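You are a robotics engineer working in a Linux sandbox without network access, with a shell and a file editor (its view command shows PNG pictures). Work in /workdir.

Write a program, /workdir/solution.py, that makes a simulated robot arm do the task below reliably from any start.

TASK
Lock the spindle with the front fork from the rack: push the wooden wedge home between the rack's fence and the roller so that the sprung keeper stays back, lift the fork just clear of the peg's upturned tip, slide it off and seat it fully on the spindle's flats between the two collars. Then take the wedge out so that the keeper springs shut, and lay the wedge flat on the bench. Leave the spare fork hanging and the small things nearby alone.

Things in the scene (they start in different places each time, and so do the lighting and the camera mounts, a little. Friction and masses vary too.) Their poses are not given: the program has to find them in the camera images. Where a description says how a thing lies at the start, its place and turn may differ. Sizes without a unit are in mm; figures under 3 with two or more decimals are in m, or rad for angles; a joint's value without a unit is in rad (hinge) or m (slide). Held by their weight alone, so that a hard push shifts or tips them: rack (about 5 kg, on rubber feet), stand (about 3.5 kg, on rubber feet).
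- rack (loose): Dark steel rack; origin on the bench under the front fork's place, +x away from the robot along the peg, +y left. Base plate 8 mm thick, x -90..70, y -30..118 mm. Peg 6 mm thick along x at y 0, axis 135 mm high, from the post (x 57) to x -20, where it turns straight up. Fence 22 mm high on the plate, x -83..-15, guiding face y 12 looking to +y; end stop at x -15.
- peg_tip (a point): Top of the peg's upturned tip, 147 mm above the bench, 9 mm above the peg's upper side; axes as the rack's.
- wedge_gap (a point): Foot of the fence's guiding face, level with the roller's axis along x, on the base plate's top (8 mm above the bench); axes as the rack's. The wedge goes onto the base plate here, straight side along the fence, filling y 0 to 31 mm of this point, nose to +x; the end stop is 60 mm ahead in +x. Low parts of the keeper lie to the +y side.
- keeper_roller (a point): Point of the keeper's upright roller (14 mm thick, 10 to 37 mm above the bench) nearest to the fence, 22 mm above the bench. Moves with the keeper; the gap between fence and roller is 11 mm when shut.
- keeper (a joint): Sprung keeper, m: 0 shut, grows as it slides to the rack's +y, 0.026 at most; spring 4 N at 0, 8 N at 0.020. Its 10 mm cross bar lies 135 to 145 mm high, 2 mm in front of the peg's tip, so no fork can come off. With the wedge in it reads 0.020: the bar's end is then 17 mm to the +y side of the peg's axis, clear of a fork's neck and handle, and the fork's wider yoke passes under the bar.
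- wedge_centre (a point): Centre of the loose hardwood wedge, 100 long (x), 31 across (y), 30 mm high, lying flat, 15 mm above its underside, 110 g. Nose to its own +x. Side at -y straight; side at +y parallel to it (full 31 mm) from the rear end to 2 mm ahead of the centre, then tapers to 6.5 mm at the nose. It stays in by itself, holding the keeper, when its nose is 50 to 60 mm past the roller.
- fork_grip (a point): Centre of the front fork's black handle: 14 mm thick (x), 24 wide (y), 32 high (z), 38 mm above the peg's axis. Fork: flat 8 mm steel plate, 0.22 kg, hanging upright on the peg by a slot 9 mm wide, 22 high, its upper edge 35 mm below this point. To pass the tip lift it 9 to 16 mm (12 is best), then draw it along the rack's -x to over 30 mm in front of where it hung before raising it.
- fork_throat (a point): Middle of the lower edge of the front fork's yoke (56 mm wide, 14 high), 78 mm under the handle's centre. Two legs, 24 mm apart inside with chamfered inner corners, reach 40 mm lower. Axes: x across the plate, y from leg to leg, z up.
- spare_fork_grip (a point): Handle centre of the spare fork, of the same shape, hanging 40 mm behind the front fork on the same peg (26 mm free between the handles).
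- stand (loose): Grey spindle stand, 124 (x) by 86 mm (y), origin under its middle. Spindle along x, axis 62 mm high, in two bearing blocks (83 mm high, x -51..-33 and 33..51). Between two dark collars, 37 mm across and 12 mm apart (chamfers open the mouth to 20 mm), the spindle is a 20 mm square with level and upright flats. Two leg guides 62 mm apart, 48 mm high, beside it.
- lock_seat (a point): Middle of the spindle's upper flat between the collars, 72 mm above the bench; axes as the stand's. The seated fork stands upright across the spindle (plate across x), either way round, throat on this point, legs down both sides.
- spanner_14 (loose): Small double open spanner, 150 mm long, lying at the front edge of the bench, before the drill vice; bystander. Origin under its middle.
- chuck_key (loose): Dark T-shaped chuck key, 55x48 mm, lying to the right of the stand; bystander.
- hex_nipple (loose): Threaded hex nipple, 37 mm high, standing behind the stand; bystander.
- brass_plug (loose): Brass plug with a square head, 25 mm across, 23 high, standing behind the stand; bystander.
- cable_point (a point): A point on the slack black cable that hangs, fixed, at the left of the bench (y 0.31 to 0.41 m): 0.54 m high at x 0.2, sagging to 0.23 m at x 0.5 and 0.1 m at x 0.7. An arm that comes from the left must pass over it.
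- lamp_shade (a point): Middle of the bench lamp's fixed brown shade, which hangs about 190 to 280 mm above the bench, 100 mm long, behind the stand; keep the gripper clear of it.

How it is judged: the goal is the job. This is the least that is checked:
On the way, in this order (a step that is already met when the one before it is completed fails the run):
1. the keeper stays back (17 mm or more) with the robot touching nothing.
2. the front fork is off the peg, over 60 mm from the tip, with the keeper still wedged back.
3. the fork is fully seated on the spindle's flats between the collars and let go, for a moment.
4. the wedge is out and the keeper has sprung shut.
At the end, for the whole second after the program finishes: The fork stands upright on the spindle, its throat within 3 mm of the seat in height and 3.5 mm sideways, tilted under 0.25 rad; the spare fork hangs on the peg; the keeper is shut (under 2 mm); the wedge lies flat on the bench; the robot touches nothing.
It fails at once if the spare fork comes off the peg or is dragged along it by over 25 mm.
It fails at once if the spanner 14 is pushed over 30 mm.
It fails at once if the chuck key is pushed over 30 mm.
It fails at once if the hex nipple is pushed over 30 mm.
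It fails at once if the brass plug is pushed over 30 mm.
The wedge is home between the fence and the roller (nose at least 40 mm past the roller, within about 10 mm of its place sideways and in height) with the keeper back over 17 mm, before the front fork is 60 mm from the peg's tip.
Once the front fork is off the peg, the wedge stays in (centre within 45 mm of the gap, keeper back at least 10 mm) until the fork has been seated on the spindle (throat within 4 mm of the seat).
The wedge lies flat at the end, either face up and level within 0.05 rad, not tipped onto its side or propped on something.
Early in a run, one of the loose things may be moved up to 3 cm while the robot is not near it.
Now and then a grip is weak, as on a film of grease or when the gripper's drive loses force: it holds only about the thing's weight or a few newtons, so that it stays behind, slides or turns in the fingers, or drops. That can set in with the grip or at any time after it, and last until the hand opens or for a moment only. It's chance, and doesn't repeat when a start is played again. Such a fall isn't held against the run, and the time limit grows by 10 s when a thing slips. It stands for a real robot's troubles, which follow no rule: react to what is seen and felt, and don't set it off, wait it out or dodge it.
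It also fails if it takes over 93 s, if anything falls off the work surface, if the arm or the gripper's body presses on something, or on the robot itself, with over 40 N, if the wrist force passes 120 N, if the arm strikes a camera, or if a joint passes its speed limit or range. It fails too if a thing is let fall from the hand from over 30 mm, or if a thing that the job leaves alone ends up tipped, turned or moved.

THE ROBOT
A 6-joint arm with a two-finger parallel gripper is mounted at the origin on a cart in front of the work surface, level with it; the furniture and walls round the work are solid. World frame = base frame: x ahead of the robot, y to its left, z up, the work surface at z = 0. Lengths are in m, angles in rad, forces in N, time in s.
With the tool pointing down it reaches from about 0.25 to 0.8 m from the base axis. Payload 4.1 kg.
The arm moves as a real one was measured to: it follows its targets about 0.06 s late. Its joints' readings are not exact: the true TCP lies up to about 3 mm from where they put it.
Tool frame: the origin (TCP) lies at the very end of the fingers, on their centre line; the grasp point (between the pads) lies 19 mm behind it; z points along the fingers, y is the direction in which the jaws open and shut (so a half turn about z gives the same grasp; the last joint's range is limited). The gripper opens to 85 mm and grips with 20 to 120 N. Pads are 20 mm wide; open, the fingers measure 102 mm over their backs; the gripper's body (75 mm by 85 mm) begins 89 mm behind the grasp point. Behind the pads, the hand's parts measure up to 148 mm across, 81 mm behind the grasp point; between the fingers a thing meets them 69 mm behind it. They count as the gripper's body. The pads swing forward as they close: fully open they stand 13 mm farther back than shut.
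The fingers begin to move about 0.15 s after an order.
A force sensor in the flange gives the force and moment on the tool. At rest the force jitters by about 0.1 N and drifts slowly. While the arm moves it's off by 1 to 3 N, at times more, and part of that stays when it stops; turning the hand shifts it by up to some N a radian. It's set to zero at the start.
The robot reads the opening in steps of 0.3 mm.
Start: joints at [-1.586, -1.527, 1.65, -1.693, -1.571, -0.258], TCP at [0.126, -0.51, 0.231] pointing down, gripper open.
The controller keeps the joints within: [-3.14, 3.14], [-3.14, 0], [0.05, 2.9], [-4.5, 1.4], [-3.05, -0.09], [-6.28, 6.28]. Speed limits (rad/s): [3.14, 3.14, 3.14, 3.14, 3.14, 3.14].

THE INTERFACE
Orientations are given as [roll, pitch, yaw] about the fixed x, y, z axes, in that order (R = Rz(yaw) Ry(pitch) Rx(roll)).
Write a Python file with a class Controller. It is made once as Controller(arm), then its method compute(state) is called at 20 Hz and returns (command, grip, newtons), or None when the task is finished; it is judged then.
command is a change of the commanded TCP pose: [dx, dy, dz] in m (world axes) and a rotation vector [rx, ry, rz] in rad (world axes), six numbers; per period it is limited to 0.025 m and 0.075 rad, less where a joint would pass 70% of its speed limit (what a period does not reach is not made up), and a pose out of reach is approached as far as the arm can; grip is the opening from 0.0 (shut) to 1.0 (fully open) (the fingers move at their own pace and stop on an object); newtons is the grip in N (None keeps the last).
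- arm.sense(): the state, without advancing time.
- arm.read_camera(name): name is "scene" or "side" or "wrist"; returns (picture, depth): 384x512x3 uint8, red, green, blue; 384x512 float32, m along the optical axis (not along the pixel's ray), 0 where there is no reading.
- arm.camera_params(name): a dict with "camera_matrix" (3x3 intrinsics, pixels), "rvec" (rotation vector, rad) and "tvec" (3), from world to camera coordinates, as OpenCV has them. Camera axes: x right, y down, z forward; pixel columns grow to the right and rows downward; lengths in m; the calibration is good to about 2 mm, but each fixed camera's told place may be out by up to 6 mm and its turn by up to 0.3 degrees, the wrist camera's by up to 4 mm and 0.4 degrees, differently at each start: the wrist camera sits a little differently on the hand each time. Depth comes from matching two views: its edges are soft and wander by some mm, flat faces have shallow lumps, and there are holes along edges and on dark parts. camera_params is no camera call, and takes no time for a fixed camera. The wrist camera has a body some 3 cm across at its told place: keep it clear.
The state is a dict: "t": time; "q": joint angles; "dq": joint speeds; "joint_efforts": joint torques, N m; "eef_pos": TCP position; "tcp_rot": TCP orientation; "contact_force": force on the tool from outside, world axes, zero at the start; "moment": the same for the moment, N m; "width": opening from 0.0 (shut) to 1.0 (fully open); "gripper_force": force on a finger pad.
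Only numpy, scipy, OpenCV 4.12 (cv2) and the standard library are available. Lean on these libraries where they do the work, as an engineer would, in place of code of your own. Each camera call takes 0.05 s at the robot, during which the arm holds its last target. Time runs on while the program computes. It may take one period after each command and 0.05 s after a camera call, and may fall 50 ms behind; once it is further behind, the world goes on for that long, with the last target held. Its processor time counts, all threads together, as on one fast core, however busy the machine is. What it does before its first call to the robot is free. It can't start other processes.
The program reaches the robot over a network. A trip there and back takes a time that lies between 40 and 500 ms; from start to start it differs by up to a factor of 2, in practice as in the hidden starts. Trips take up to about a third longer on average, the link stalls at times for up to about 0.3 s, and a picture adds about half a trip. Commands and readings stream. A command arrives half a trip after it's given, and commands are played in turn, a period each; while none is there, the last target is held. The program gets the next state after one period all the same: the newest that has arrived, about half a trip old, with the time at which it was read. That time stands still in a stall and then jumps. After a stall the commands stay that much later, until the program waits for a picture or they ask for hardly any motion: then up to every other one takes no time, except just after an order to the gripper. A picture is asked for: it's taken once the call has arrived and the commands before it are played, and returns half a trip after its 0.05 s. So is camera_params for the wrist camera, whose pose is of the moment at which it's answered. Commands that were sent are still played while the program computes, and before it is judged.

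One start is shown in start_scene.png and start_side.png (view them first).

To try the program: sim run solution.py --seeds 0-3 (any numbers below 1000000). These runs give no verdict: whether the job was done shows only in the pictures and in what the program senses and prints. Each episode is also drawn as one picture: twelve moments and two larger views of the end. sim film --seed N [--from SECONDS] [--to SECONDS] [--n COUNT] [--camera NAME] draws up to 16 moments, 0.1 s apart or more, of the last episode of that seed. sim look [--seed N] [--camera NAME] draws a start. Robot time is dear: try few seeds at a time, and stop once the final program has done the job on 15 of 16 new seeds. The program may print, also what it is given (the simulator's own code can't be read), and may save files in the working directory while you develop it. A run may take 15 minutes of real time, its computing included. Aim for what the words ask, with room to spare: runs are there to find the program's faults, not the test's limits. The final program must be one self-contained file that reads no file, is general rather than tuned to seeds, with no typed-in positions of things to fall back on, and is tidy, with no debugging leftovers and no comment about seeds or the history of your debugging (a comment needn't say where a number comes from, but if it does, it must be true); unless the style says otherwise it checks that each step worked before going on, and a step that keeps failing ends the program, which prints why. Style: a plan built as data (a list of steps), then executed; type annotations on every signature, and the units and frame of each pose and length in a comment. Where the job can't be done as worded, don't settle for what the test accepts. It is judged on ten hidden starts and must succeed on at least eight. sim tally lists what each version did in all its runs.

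View /workdir/start_scene.png

View /workdir/start_side.png

```bash
cd /workdir; ls -la; sim --help; sim run --help; sim look --help; sim film --help; nproc; python3 -c "import cv2,scipy,numpy;print(cv2.__version__,scipy.__version__,numpy.__version__)"; python3 -c "import matplotlib"
```

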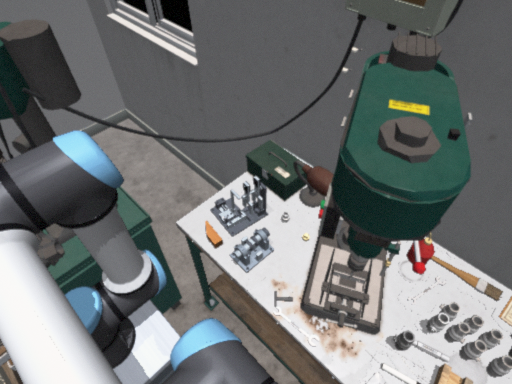

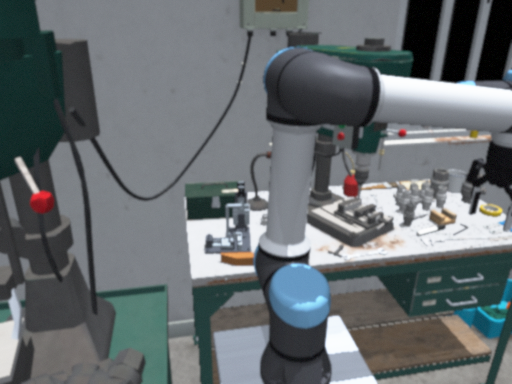

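```text
total 616
drwxr-xr-x  3 agent agent   4096 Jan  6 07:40 .
drwxr-xr-x 23 root  root    4096 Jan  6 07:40 ..
drwxr-xr-x  2 agent agent   4096 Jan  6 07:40 pics
-rw-r--r--  1 agent agent 329489 Jan  1  1970 start_scene.png
-rw-r--r--  1 agent agent 282680 Jan  1  1970 start_side.png
usage: sim [-h] {run,look,film,tally} ...

positional arguments:
  {run,look,film,tally}

options:
  -h, --help            show this help message and exit
usage: sim run [-h] [--seeds SEEDS] [--film] program

positional arguments:
  program

options:
  -h, --help     show this help message and exit
  --seeds SEEDS
  --film
usage: sim look [-h] [--seed SEED] [--camera CAMERA]

options:
  -h, --help       show this help message and exit
  --seed SEED
  --camera CAMERA
usage: sim film [-h] [--seed SEED] [--from START] [--to STOP] [--n N]
                [--camera CAMERA]

options:
  -h, --help       show this help message and exit
  --seed SEED
  --from START
  --to STOP
  --n N
  --camera CAMERA
4
4.12.0 1.16.1 2.3.5
Traceback (most recent call last):
  File "<string>", line 1, in <module>
    import matplotlib
ModuleNotFoundError: No module named 'matplotlib'
```

```bash
cd /workdir; ls pics; for s in 0 1 2; do sim look --seed $s --camera scene; done; sim look --seed 0 --camera wrist; sim look --seed 0; ls pics; sim tally
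```

```text
picture: /workdir/pics/look_1.png
picture: /workdir/pics/look_2.png
picture: /workdir/pics/look_3.png
picture: /workdir/pics/look_4.png
picture: /workdir/pics/look_5.png
look_1.png
look_2.png
look_3.png
look_4.png
look_5.png
no runs yet
```

View /workdir/pics/look_1.png

View /workdir/pics/look_2.png

View /workdir/pics/look_4.png

View /workdir/pics/look_5.png

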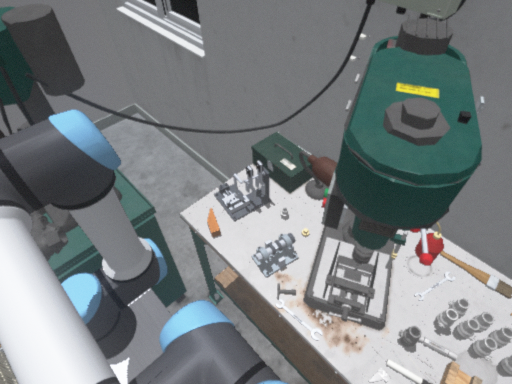

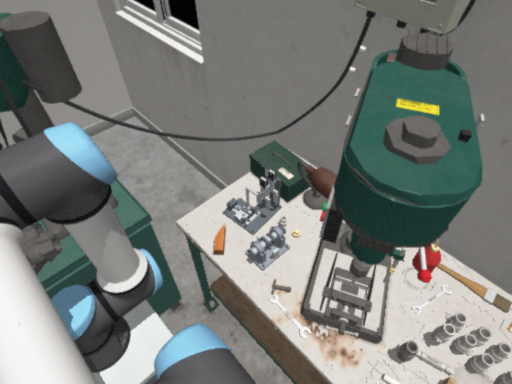

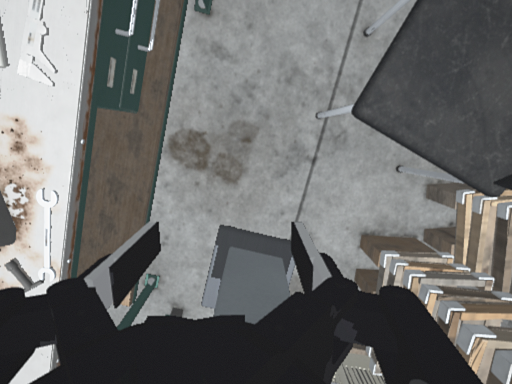

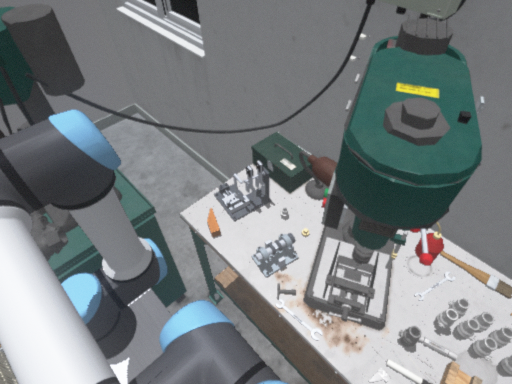

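```bash
cd /workdir; mkdir -p data; cat > probe0.py <<'E'
import numpy as np, pickle, time, os
class Controller:
    def __init__(s, arm):
        s.arm=arm
    def compute(s, st):
        out={'state':st}
        print(st)
        for n in ('scene','side','wrist'):
            t=s.arm.sense()['t']
            p=s.arm.camera_params(n); t1=s.arm.sense()['t']; im,d=s.arm.read_camera(n)
            out[n]=(im,d,p); print(n,p,t,t1,s.arm.sense()['t'])
        k=len([f for f in os.listdir('/workdir/data') if f.startswith('p0_')])
        pickle.dump(out,open('/workdir/data/p0_%d_%d.pkl'%(k,os.getpid()),'wb'))
        return None
E
sim run probe0.py --seeds 0-3; ls data pics
```

```text
seed 0: ran (2.07 s)
  peaks (forces smoothed over 0.04 s; joint_speed as a share of its limit): {'wrist_N': 0.02, 'joint_speed': 0.0}
  printed:
    {'t': 0.0, 'q': array([-1.5861  , -1.527096,  1.649604, -1.6932  , -1.5708  , -0.258108]), 'dq': array([ 0.0014701 , -0.00046107, -0.00296901, -0.00115588, -0.00238258,
           -0.0003241 ]), 'joint_efforts': array([ 2.52194268e-02, -2.47229521e+01, -2.29625961e+01, -2.54976377e+00,
           -6.15605402e-03,  1.21631657e-02]), 'eef_pos': array([ 0.12621539, -0.50958776,  0.23115472]), 'tcp_rot': array([-3.14156958e+00,  1.01808525e-04, -1.32799200e+00]), 'contact_force': array([0., 0., 0.]), 'moment': array([-6.89360063e-05, -9.69951632e-04,  5.86733829e-04]), 'gripper_force': 0.0, 'width': 1.0002927400468384}
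    scene {'camera_matrix': array([[331.93463311,   0.        , 259.72780802],
           [  0.        , 331.93463311, 183.24993959],
           [  0.        ,   0.        ,   1.        ]]), 'rvec': array([ 2.25298267, -0.92462645,  0.32392651]), 'tvec': array([-0.41657052,  0.4101963 ,  0.92561836])} 0.0 0.0 0.1583
    side {'camera_matrix': array([[410.18154187,   0.        , 253.36591508],
           [  0.        , 410.18154187, 184.91799842],
           [  0.        ,   0.        ,   1.        ]]), 'rvec': array([ 1.34273208, -1.69175018,  1.0997091 ]), 'tvec': array([0.10364037, 0.38817155, 0.88144775])} 0.1583 0.1583 0.3917
    wrist {'camera_matrix': array([[283.3073314 ,   0.        , 254.65702062],
           [  0.        , 283.3073314 , 193.056924  ],
           [  0.        ,   0.        ,   1.        ]]), 'rvec': array([-0.37432399,  3.07428434,  0.34308669]), 'tvec': array([-0.01919757,  0.4830189 ,  0.53979434])} 0.3917 0.5 0.7
seed 1: ran (2.36 s)
  peaks (forces smoothed over 0.04 s; joint_speed as a share of its limit): {'wrist_N': 0.02, 'joint_speed': 0.0}
  printed:
    {'t': 0.0, 'q': array([-1.5861  , -1.527096,  1.649604, -1.6932  , -1.5708  , -0.258096]), 'dq': array([-0.00027243,  0.00076729, -0.00259735, -0.00021202,  0.00246633,
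            0.00187457]), 'joint_efforts': array([  0.03179784, -24.76273169, -22.94758187,  -2.54525869,
             0.02736605,   0.02827847]), 'eef_pos': array([ 0.12621539, -0.50958776,  0.23115472]), 'tcp_rot': array([-3.14156958e+00,  1.01808801e-04, -1.32800400e+00]), 'contact_force': array([0., 0., 0.]), 'moment': array([0.01124229, 0.00749443, 0.00423622]), 'gripper_force': 0.0, 'width': 1.0002927400468384}
    scene {'camera_matrix': array([[331.93463311,   0.        , 259.72780802],
           [  0.        , 331.93463311, 183.24993959],
           [  0.        ,   0.        ,   1.        ]]), 'rvec': array([ 2.25359566, -0.90507915,  0.34879247]), 'tvec': array([-0.43308686,  0.43173188,  0.90217753])} 0.0 0.0 0.2
    side {'camera_matrix': array([[410.18154187,   0.        , 253.36591508],
           [  0.        , 410.18154187, 184.91799842],
           [  0.        ,   0.        ,   1.        ]]), 'rvec': array([ 1.36079484, -1.72002719,  1.09520134]), 'tvec': array([0.0979498 , 0.39194833, 0.88830946])} 0.2 0.2 0.5167
    wrist {'camera_matrix': array([[283.3073314 ,   0.        , 254.65702062],
           [  0.        , 283.3073314 , 193.056924  ],
           [  0.        ,   0.        ,   1.        ]]), 'rvec': array([-0.37432395,  3.0742841 ,  0.34308677]), 'tvec': array([-0.01919939,  0.48301834,  0.5397956 ])} 0.5167 0.6917 0.9833
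seed 2: ran (2.11 s)
  peaks (forces smoothed over 0.04 s; joint_speed as a share of its limit): {'wrist_N': 0.02, 'joint_speed': 0.0}
  printed:
    {'t': 0.0, 'q': array([-1.5861  , -1.527096,  1.649604, -1.6932  , -1.5708  , -0.258096]), 'dq': array([-0.00058667, -0.00080597,  0.00115683,  0.00080202,  0.00124535,
           -0.00217695]), 'joint_efforts': array([ 2.53284050e-02, -2.47894720e+01, -2.29637816e+01, -2.55036852e+00,
           -3.40343917e-03, -2.18229839e-02]), 'eef_pos': array([ 0.12621539, -0.50958776,  0.23115472]), 'tcp_rot': array([-3.14156958e+00,  1.01808801e-04, -1.32800400e+00]), 'contact_force': array([0., 0., 0.]), 'moment': array([-0.00017258,  0.00163326,  0.00123163]), 'gripper_force': 0.0, 'width': 1.0002927400468384}
    scene {'camera_matrix': array([[331.93463311,   0.        , 259.72780802],
           [  0.        , 331.93463311, 183.24993959],
           [  0.        ,   0.        ,   1.        ]]), 'rvec': array([ 2.26889848, -0.89902997,  0.34642074]), 'tvec': array([-0.43301598,  0.40047167,  0.93089195])} 0.0 0.0 0.2417
    side {'camera_matrix': array([[410.18154187,   0.        , 253.36591508],
           [  0.        , 410.18154187, 184.91799842],
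           [  0.        ,   0.        ,   1.        ]]), 'rvec': array([ 1.35512713, -1.67677254,  1.08143897]), 'tvec': array([0.12600226, 0.41144067, 0.86691558])} 0.2417 0.2417 0.4333
    wrist {'camera_matrix': array([[283.3073314 ,   0.        , 254.65702062],
           [  0.        , 283.3073314 , 193.056924  ],
           [  0.        ,   0.        ,   1.        ]]), 'rvec': array([-0.37432414,  3.07428419,  0.34308704]), 'tvec': array([-0.0192034 ,  0.48301661,  0.53979782])} 0.4333 0.55 0.7417
seed 3: ran (2.25 s)
  peaks (forces smoothed over 0.04 s; joint_speed as a share of its limit): {'wrist_N': 0.02, 'joint_speed': 0.0}
  printed:
    {'t': 0.0, 'q': array([-1.5861  , -1.527096,  1.649604, -1.6932  , -1.5708  , -0.258096]), 'dq': array([-0.00100165,  0.00158211, -0.00016981,  0.00130362, -0.00077929,
           -0.00158521]), 'joint_efforts': array([-6.15772883e-05, -2.48343983e+01, -2.29706158e+01, -2.51633484e+00,
            1.09116588e-02, -4.32145653e-03]), 'eef_pos': array([ 0.12621539, -0.50958776,  0.23115472]), 'tcp_rot': array([-3.14156958e+00,  1.01808801e-04, -1.32800400e+00]), 'contact_force': array([0., 0., 0.]), 'moment': array([-0.00885043,  0.00138622,  0.00674691]), 'gripper_force': 0.0, 'width': 1.0002927400468384}
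    scene {'camera_matrix': array([[331.93463311,   0.        , 259.72780802],
           [  0.        , 331.93463311, 183.24993959],
           [  0.        ,   0.        ,   1.        ]]), 'rvec': array([ 2.28187661, -0.84229885,  0.35158703]), 'tvec': array([-0.43582843,  0.40461401,  0.92660186])} 0.0 0.0 0.1833
    side {'camera_matrix': array([[410.18154187,   0.        , 253.36591508],
           [  0.        , 410.18154187, 184.91799842],
           [  0.        ,   0.        ,   1.        ]]), 'rvec': array([ 1.41717005, -1.65350787,  1.10896247]), 'tvec': array([0.09502754, 0.39826883, 0.88960316])} 0.1833 0.1833 0.45
    wrist {'camera_matrix': array([[283.3073314 ,   0.        , 254.65702062],
           [  0.        , 283.3073314 , 193.056924  ],
           [  0.        ,   0.        ,   1.        ]]), 'rvec': array([-0.37432414,  3.07428434,  0.3430863 ]), 'tvec': array([-0.01919943,  0.48301801,  0.53979466])} 0.45 0.6333 0.8833
4 run
data:
p0_0_945.pkl
p0_1_944.pkl
p0_2_947.pkl
p0_3_943.pkl

pics:
look_1.png
look_2.png
look_3.png
look_4.png
look_5.png
```

```bash
cd /workdir; cat > util.py <<'E'
import numpy as np, cv2, pickle, glob
from scipy.spatial.transform import Rotation as Rot
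def cam(p):
    R=cv2.Rodrigues(np.array(p['rvec'],float))[0]; t=np.array(p['tvec']).ravel()
    return np.array(p['camera_matrix']),R.T,-R.T@t
def cloud(d,p):
    K,R,c=cam(p); v,u=np.mgrid[:384,:512]
    P=np.stack([(u-K[0,2])/K[0,0]*d,(v-K[1,2])/K[1,1]*d,d],-1)
    return P@R.T+c
def top(P,col,x0,x1,y0,y1,res,zmin=-0.02,zmax=0.2,r=1):
    H=int((x1-x0)/res);W=int((y1-y0)/res)
    a=np.zeros((H,W,3),np.uint8);b=a.copy()
    o=np.argsort(P[:,2]);P=P[o];col=col[o]
    cm=cv2.applyColorMap(np.clip((P[:,2]-zmin)/(zmax-zmin)*255,0,255).astype(np.uint8)[:,None],cv2.COLORMAP_TURBO)[:,0]
    i=((x1-P[:,0])/res).astype(int);j=((y1-P[:,1])/res).astype(int)
    for di in range(-r,r+1):
      for dj in range(-r,r+1):
        m=(i+di>=0)&(i+di<H)&(j+dj>=0)&(j+dj<W)
        a[i[m]+di,j[m]+dj]=col[m][:,::-1];b[i[m]+di,j[m]+dj]=cm[m]
    return np.hstack([a,b])
E
cat > v0.py <<'E'
from util import *
ims=[]
for f in sorted(glob.glob('data/p0_*')):
    o=pickle.load(open(f,'rb'))
    for n in ('scene','side','wrist'):
        print(n,cam(o[n][2])[2])
    st=o['state'];Rt=Rot.from_euler('xyz',st['tcp_rot']).as_matrix()
    K,R,c=cam(o['wrist'][2]);print(Rt.T@R,Rt.T@(c-st['eef_pos']))
    im,d,p=o['scene'];P=cloud(d,p);m=(d>0)&(P[...,2]<0.7)
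    ims.append(top(P[m],im[m],0.2,1.0,-0.45,0.5,0.002,zmax=0.4))
cv2.imwrite('pics/a.png',np.vstack([np.hstack(ims[:2]),np.hstack(ims[2:])]))
E
python3 v0.py
```

View /workdir/pics/a.png

```text
scene [ 0.09241505 -0.5309635   0.96123745]
side [-0.6009053   0.23013975  0.72294615]
wrist [ 0.12241554 -0.5775726   0.42009502]
[[-5.92485156e-04 -9.75450669e-01 -2.20217257e-01]
 [ 9.99999202e-01 -3.32283616e-04 -1.21860753e-03]
 [ 1.11551695e-03 -2.20217804e-01  9.75450088e-01]] [ 0.0650581   0.02002854 -0.18894739]
scene [ 0.09708001 -0.53066353  0.95264529]
side [-0.62356668  0.2302008   0.70465651]
wrist [ 0.12242145 -0.57757255  0.42009127]
[[-6.04599630e-04 -9.75450719e-01 -2.20217006e-01]
 [ 9.99999195e-01 -3.44090354e-04 -1.22132239e-03]
 [ 1.11556526e-03 -2.20217567e-01  9.75450142e-01]] [ 0.06505923  0.02002358 -0.18894364]
scene [ 0.11325111 -0.51227869  0.95531443]
side [-0.60598438  0.23519241  0.72785907]
wrist [ 0.12241973 -0.57757274  0.42009257]
[[-5.92578057e-04 -9.75450702e-01 -2.20217112e-01]
 [ 9.99999202e-01 -3.32411914e-04 -1.21846185e-03]
 [ 1.11534667e-03 -2.20217659e-01  9.75450121e-01]] [ 0.06505924  0.02002451 -0.18894494]
scene [ 0.10196804 -0.51928737  0.96550146]
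side [-0.62395269  0.22768303  0.71964265]
wrist [ 0.1224195  -0.57757211  0.42009192]
[[-5.92498882e-04 -9.75450777e-01 -2.20216780e-01]
 [ 9.99999202e-01 -3.32295367e-04 -1.21862028e-03]
 [ 1.11552709e-03 -2.20217327e-01  9.75450196e-01]] [ 0.06505857  0.02002458 -0.18894429]
```

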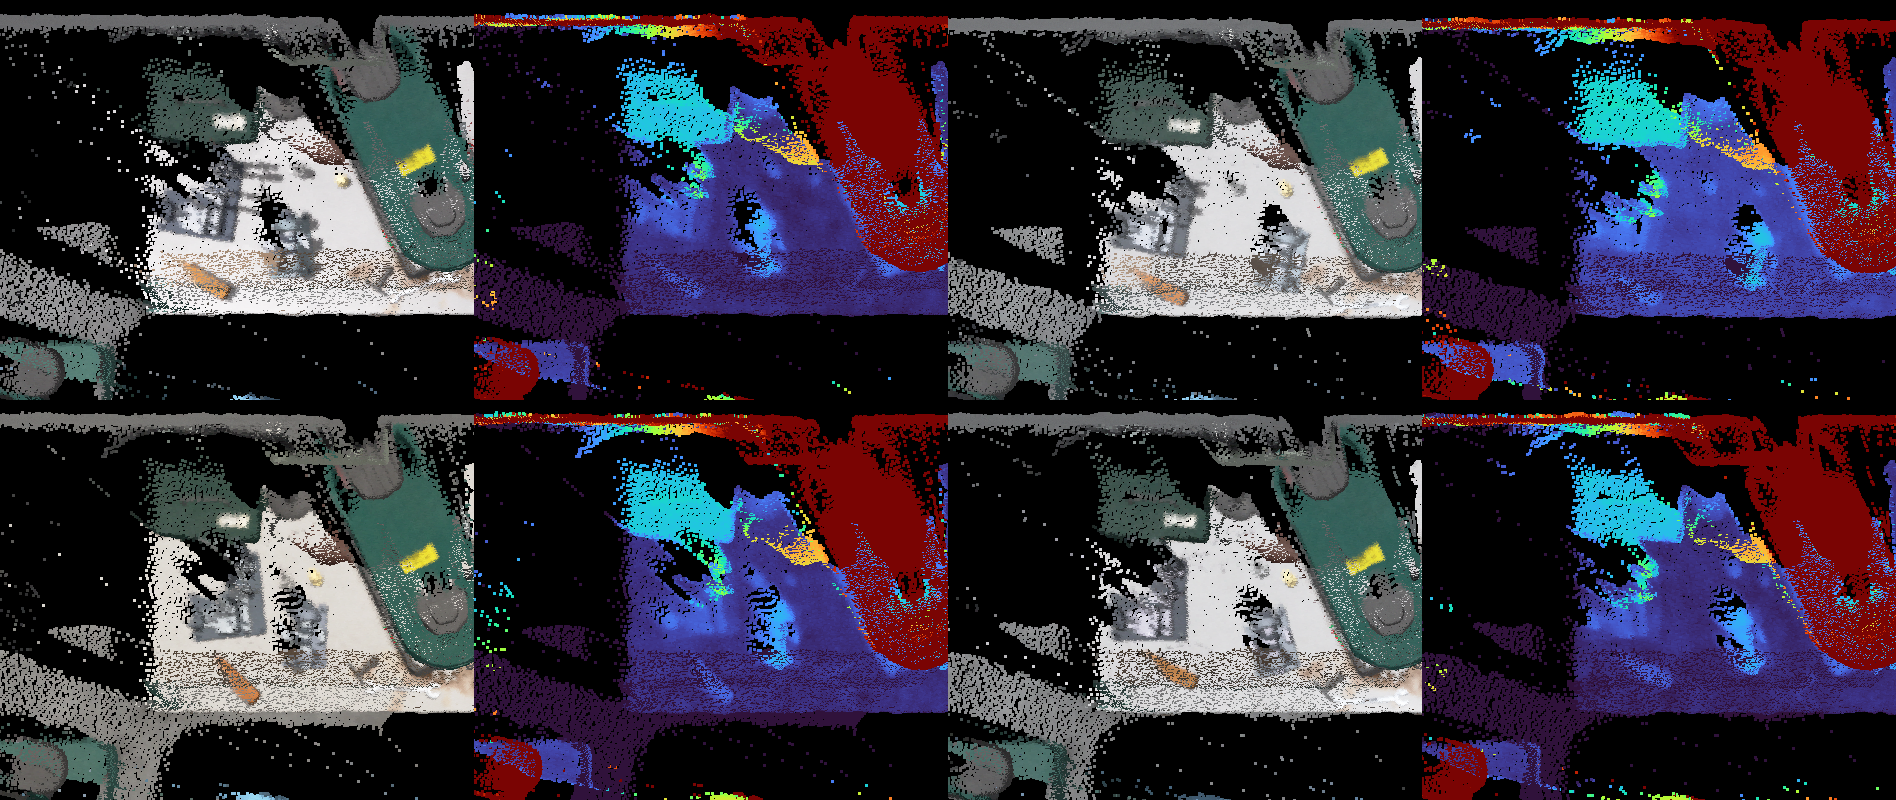

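```bash
cd /workdir; cat > v1.py <<'E'
from util import *
o=pickle.load(open(sorted(glob.glob('data/p0_*'))[0],'rb'))
Ps=[];Cs=[]
for n in ('scene','side'):
    im,d,p=o[n];P=cloud(d,p);m=(d>0)&(P[...,2]<0.9)&(P[...,2]>0.14)&(P[...,0]>0.25)
    Ps.append(P[m]);Cs.append(im[m])
P=np.vstack(Ps);C=np.vstack(Cs)
a=top(P,C,0.2,1.0,-0.6,0.5,0.0015,zmin=0.1,zmax=0.8)
for x in np.arange(0.2,1,0.1): cv2.line(a,(0,int((1-x)/.0015)),(2000,int((1-x)/.0015)),(90,90,90),1);cv2.putText(a,'%.1f'%x,(0,int((1-x)/.0015)),0,.5,(255,255,255))
for y in np.arange(-0.5,0.5,0.1): cv2.line(a,(int((.5-y)/.0015),0),(int((.5-y)/.0015),2000),(90,90,90),1);cv2.putText(a,'%.1f'%y,(int((.5-y)/.0015),20),0,.5,(255,255,255))
m=(P[:,0]<0.85)
Q=np.stack([P[m,2],P[m,1],-P[m,0]],1)
b=top(Q,C[m],0.1,0.9,-0.6,0.5,0.0015,zmin=-0.85,zmax=-0.25)
for x in np.arange(0.1,.9,0.1): cv2.putText(b,'%.1f'%x,(0,int((.9-x)/.0015)),0,.5,(255,255,255))
cv2.imwrite('pics/a.png',np.vstack([a,b]))
E
python3 v1.py
```

View /workdir/pics/a.png

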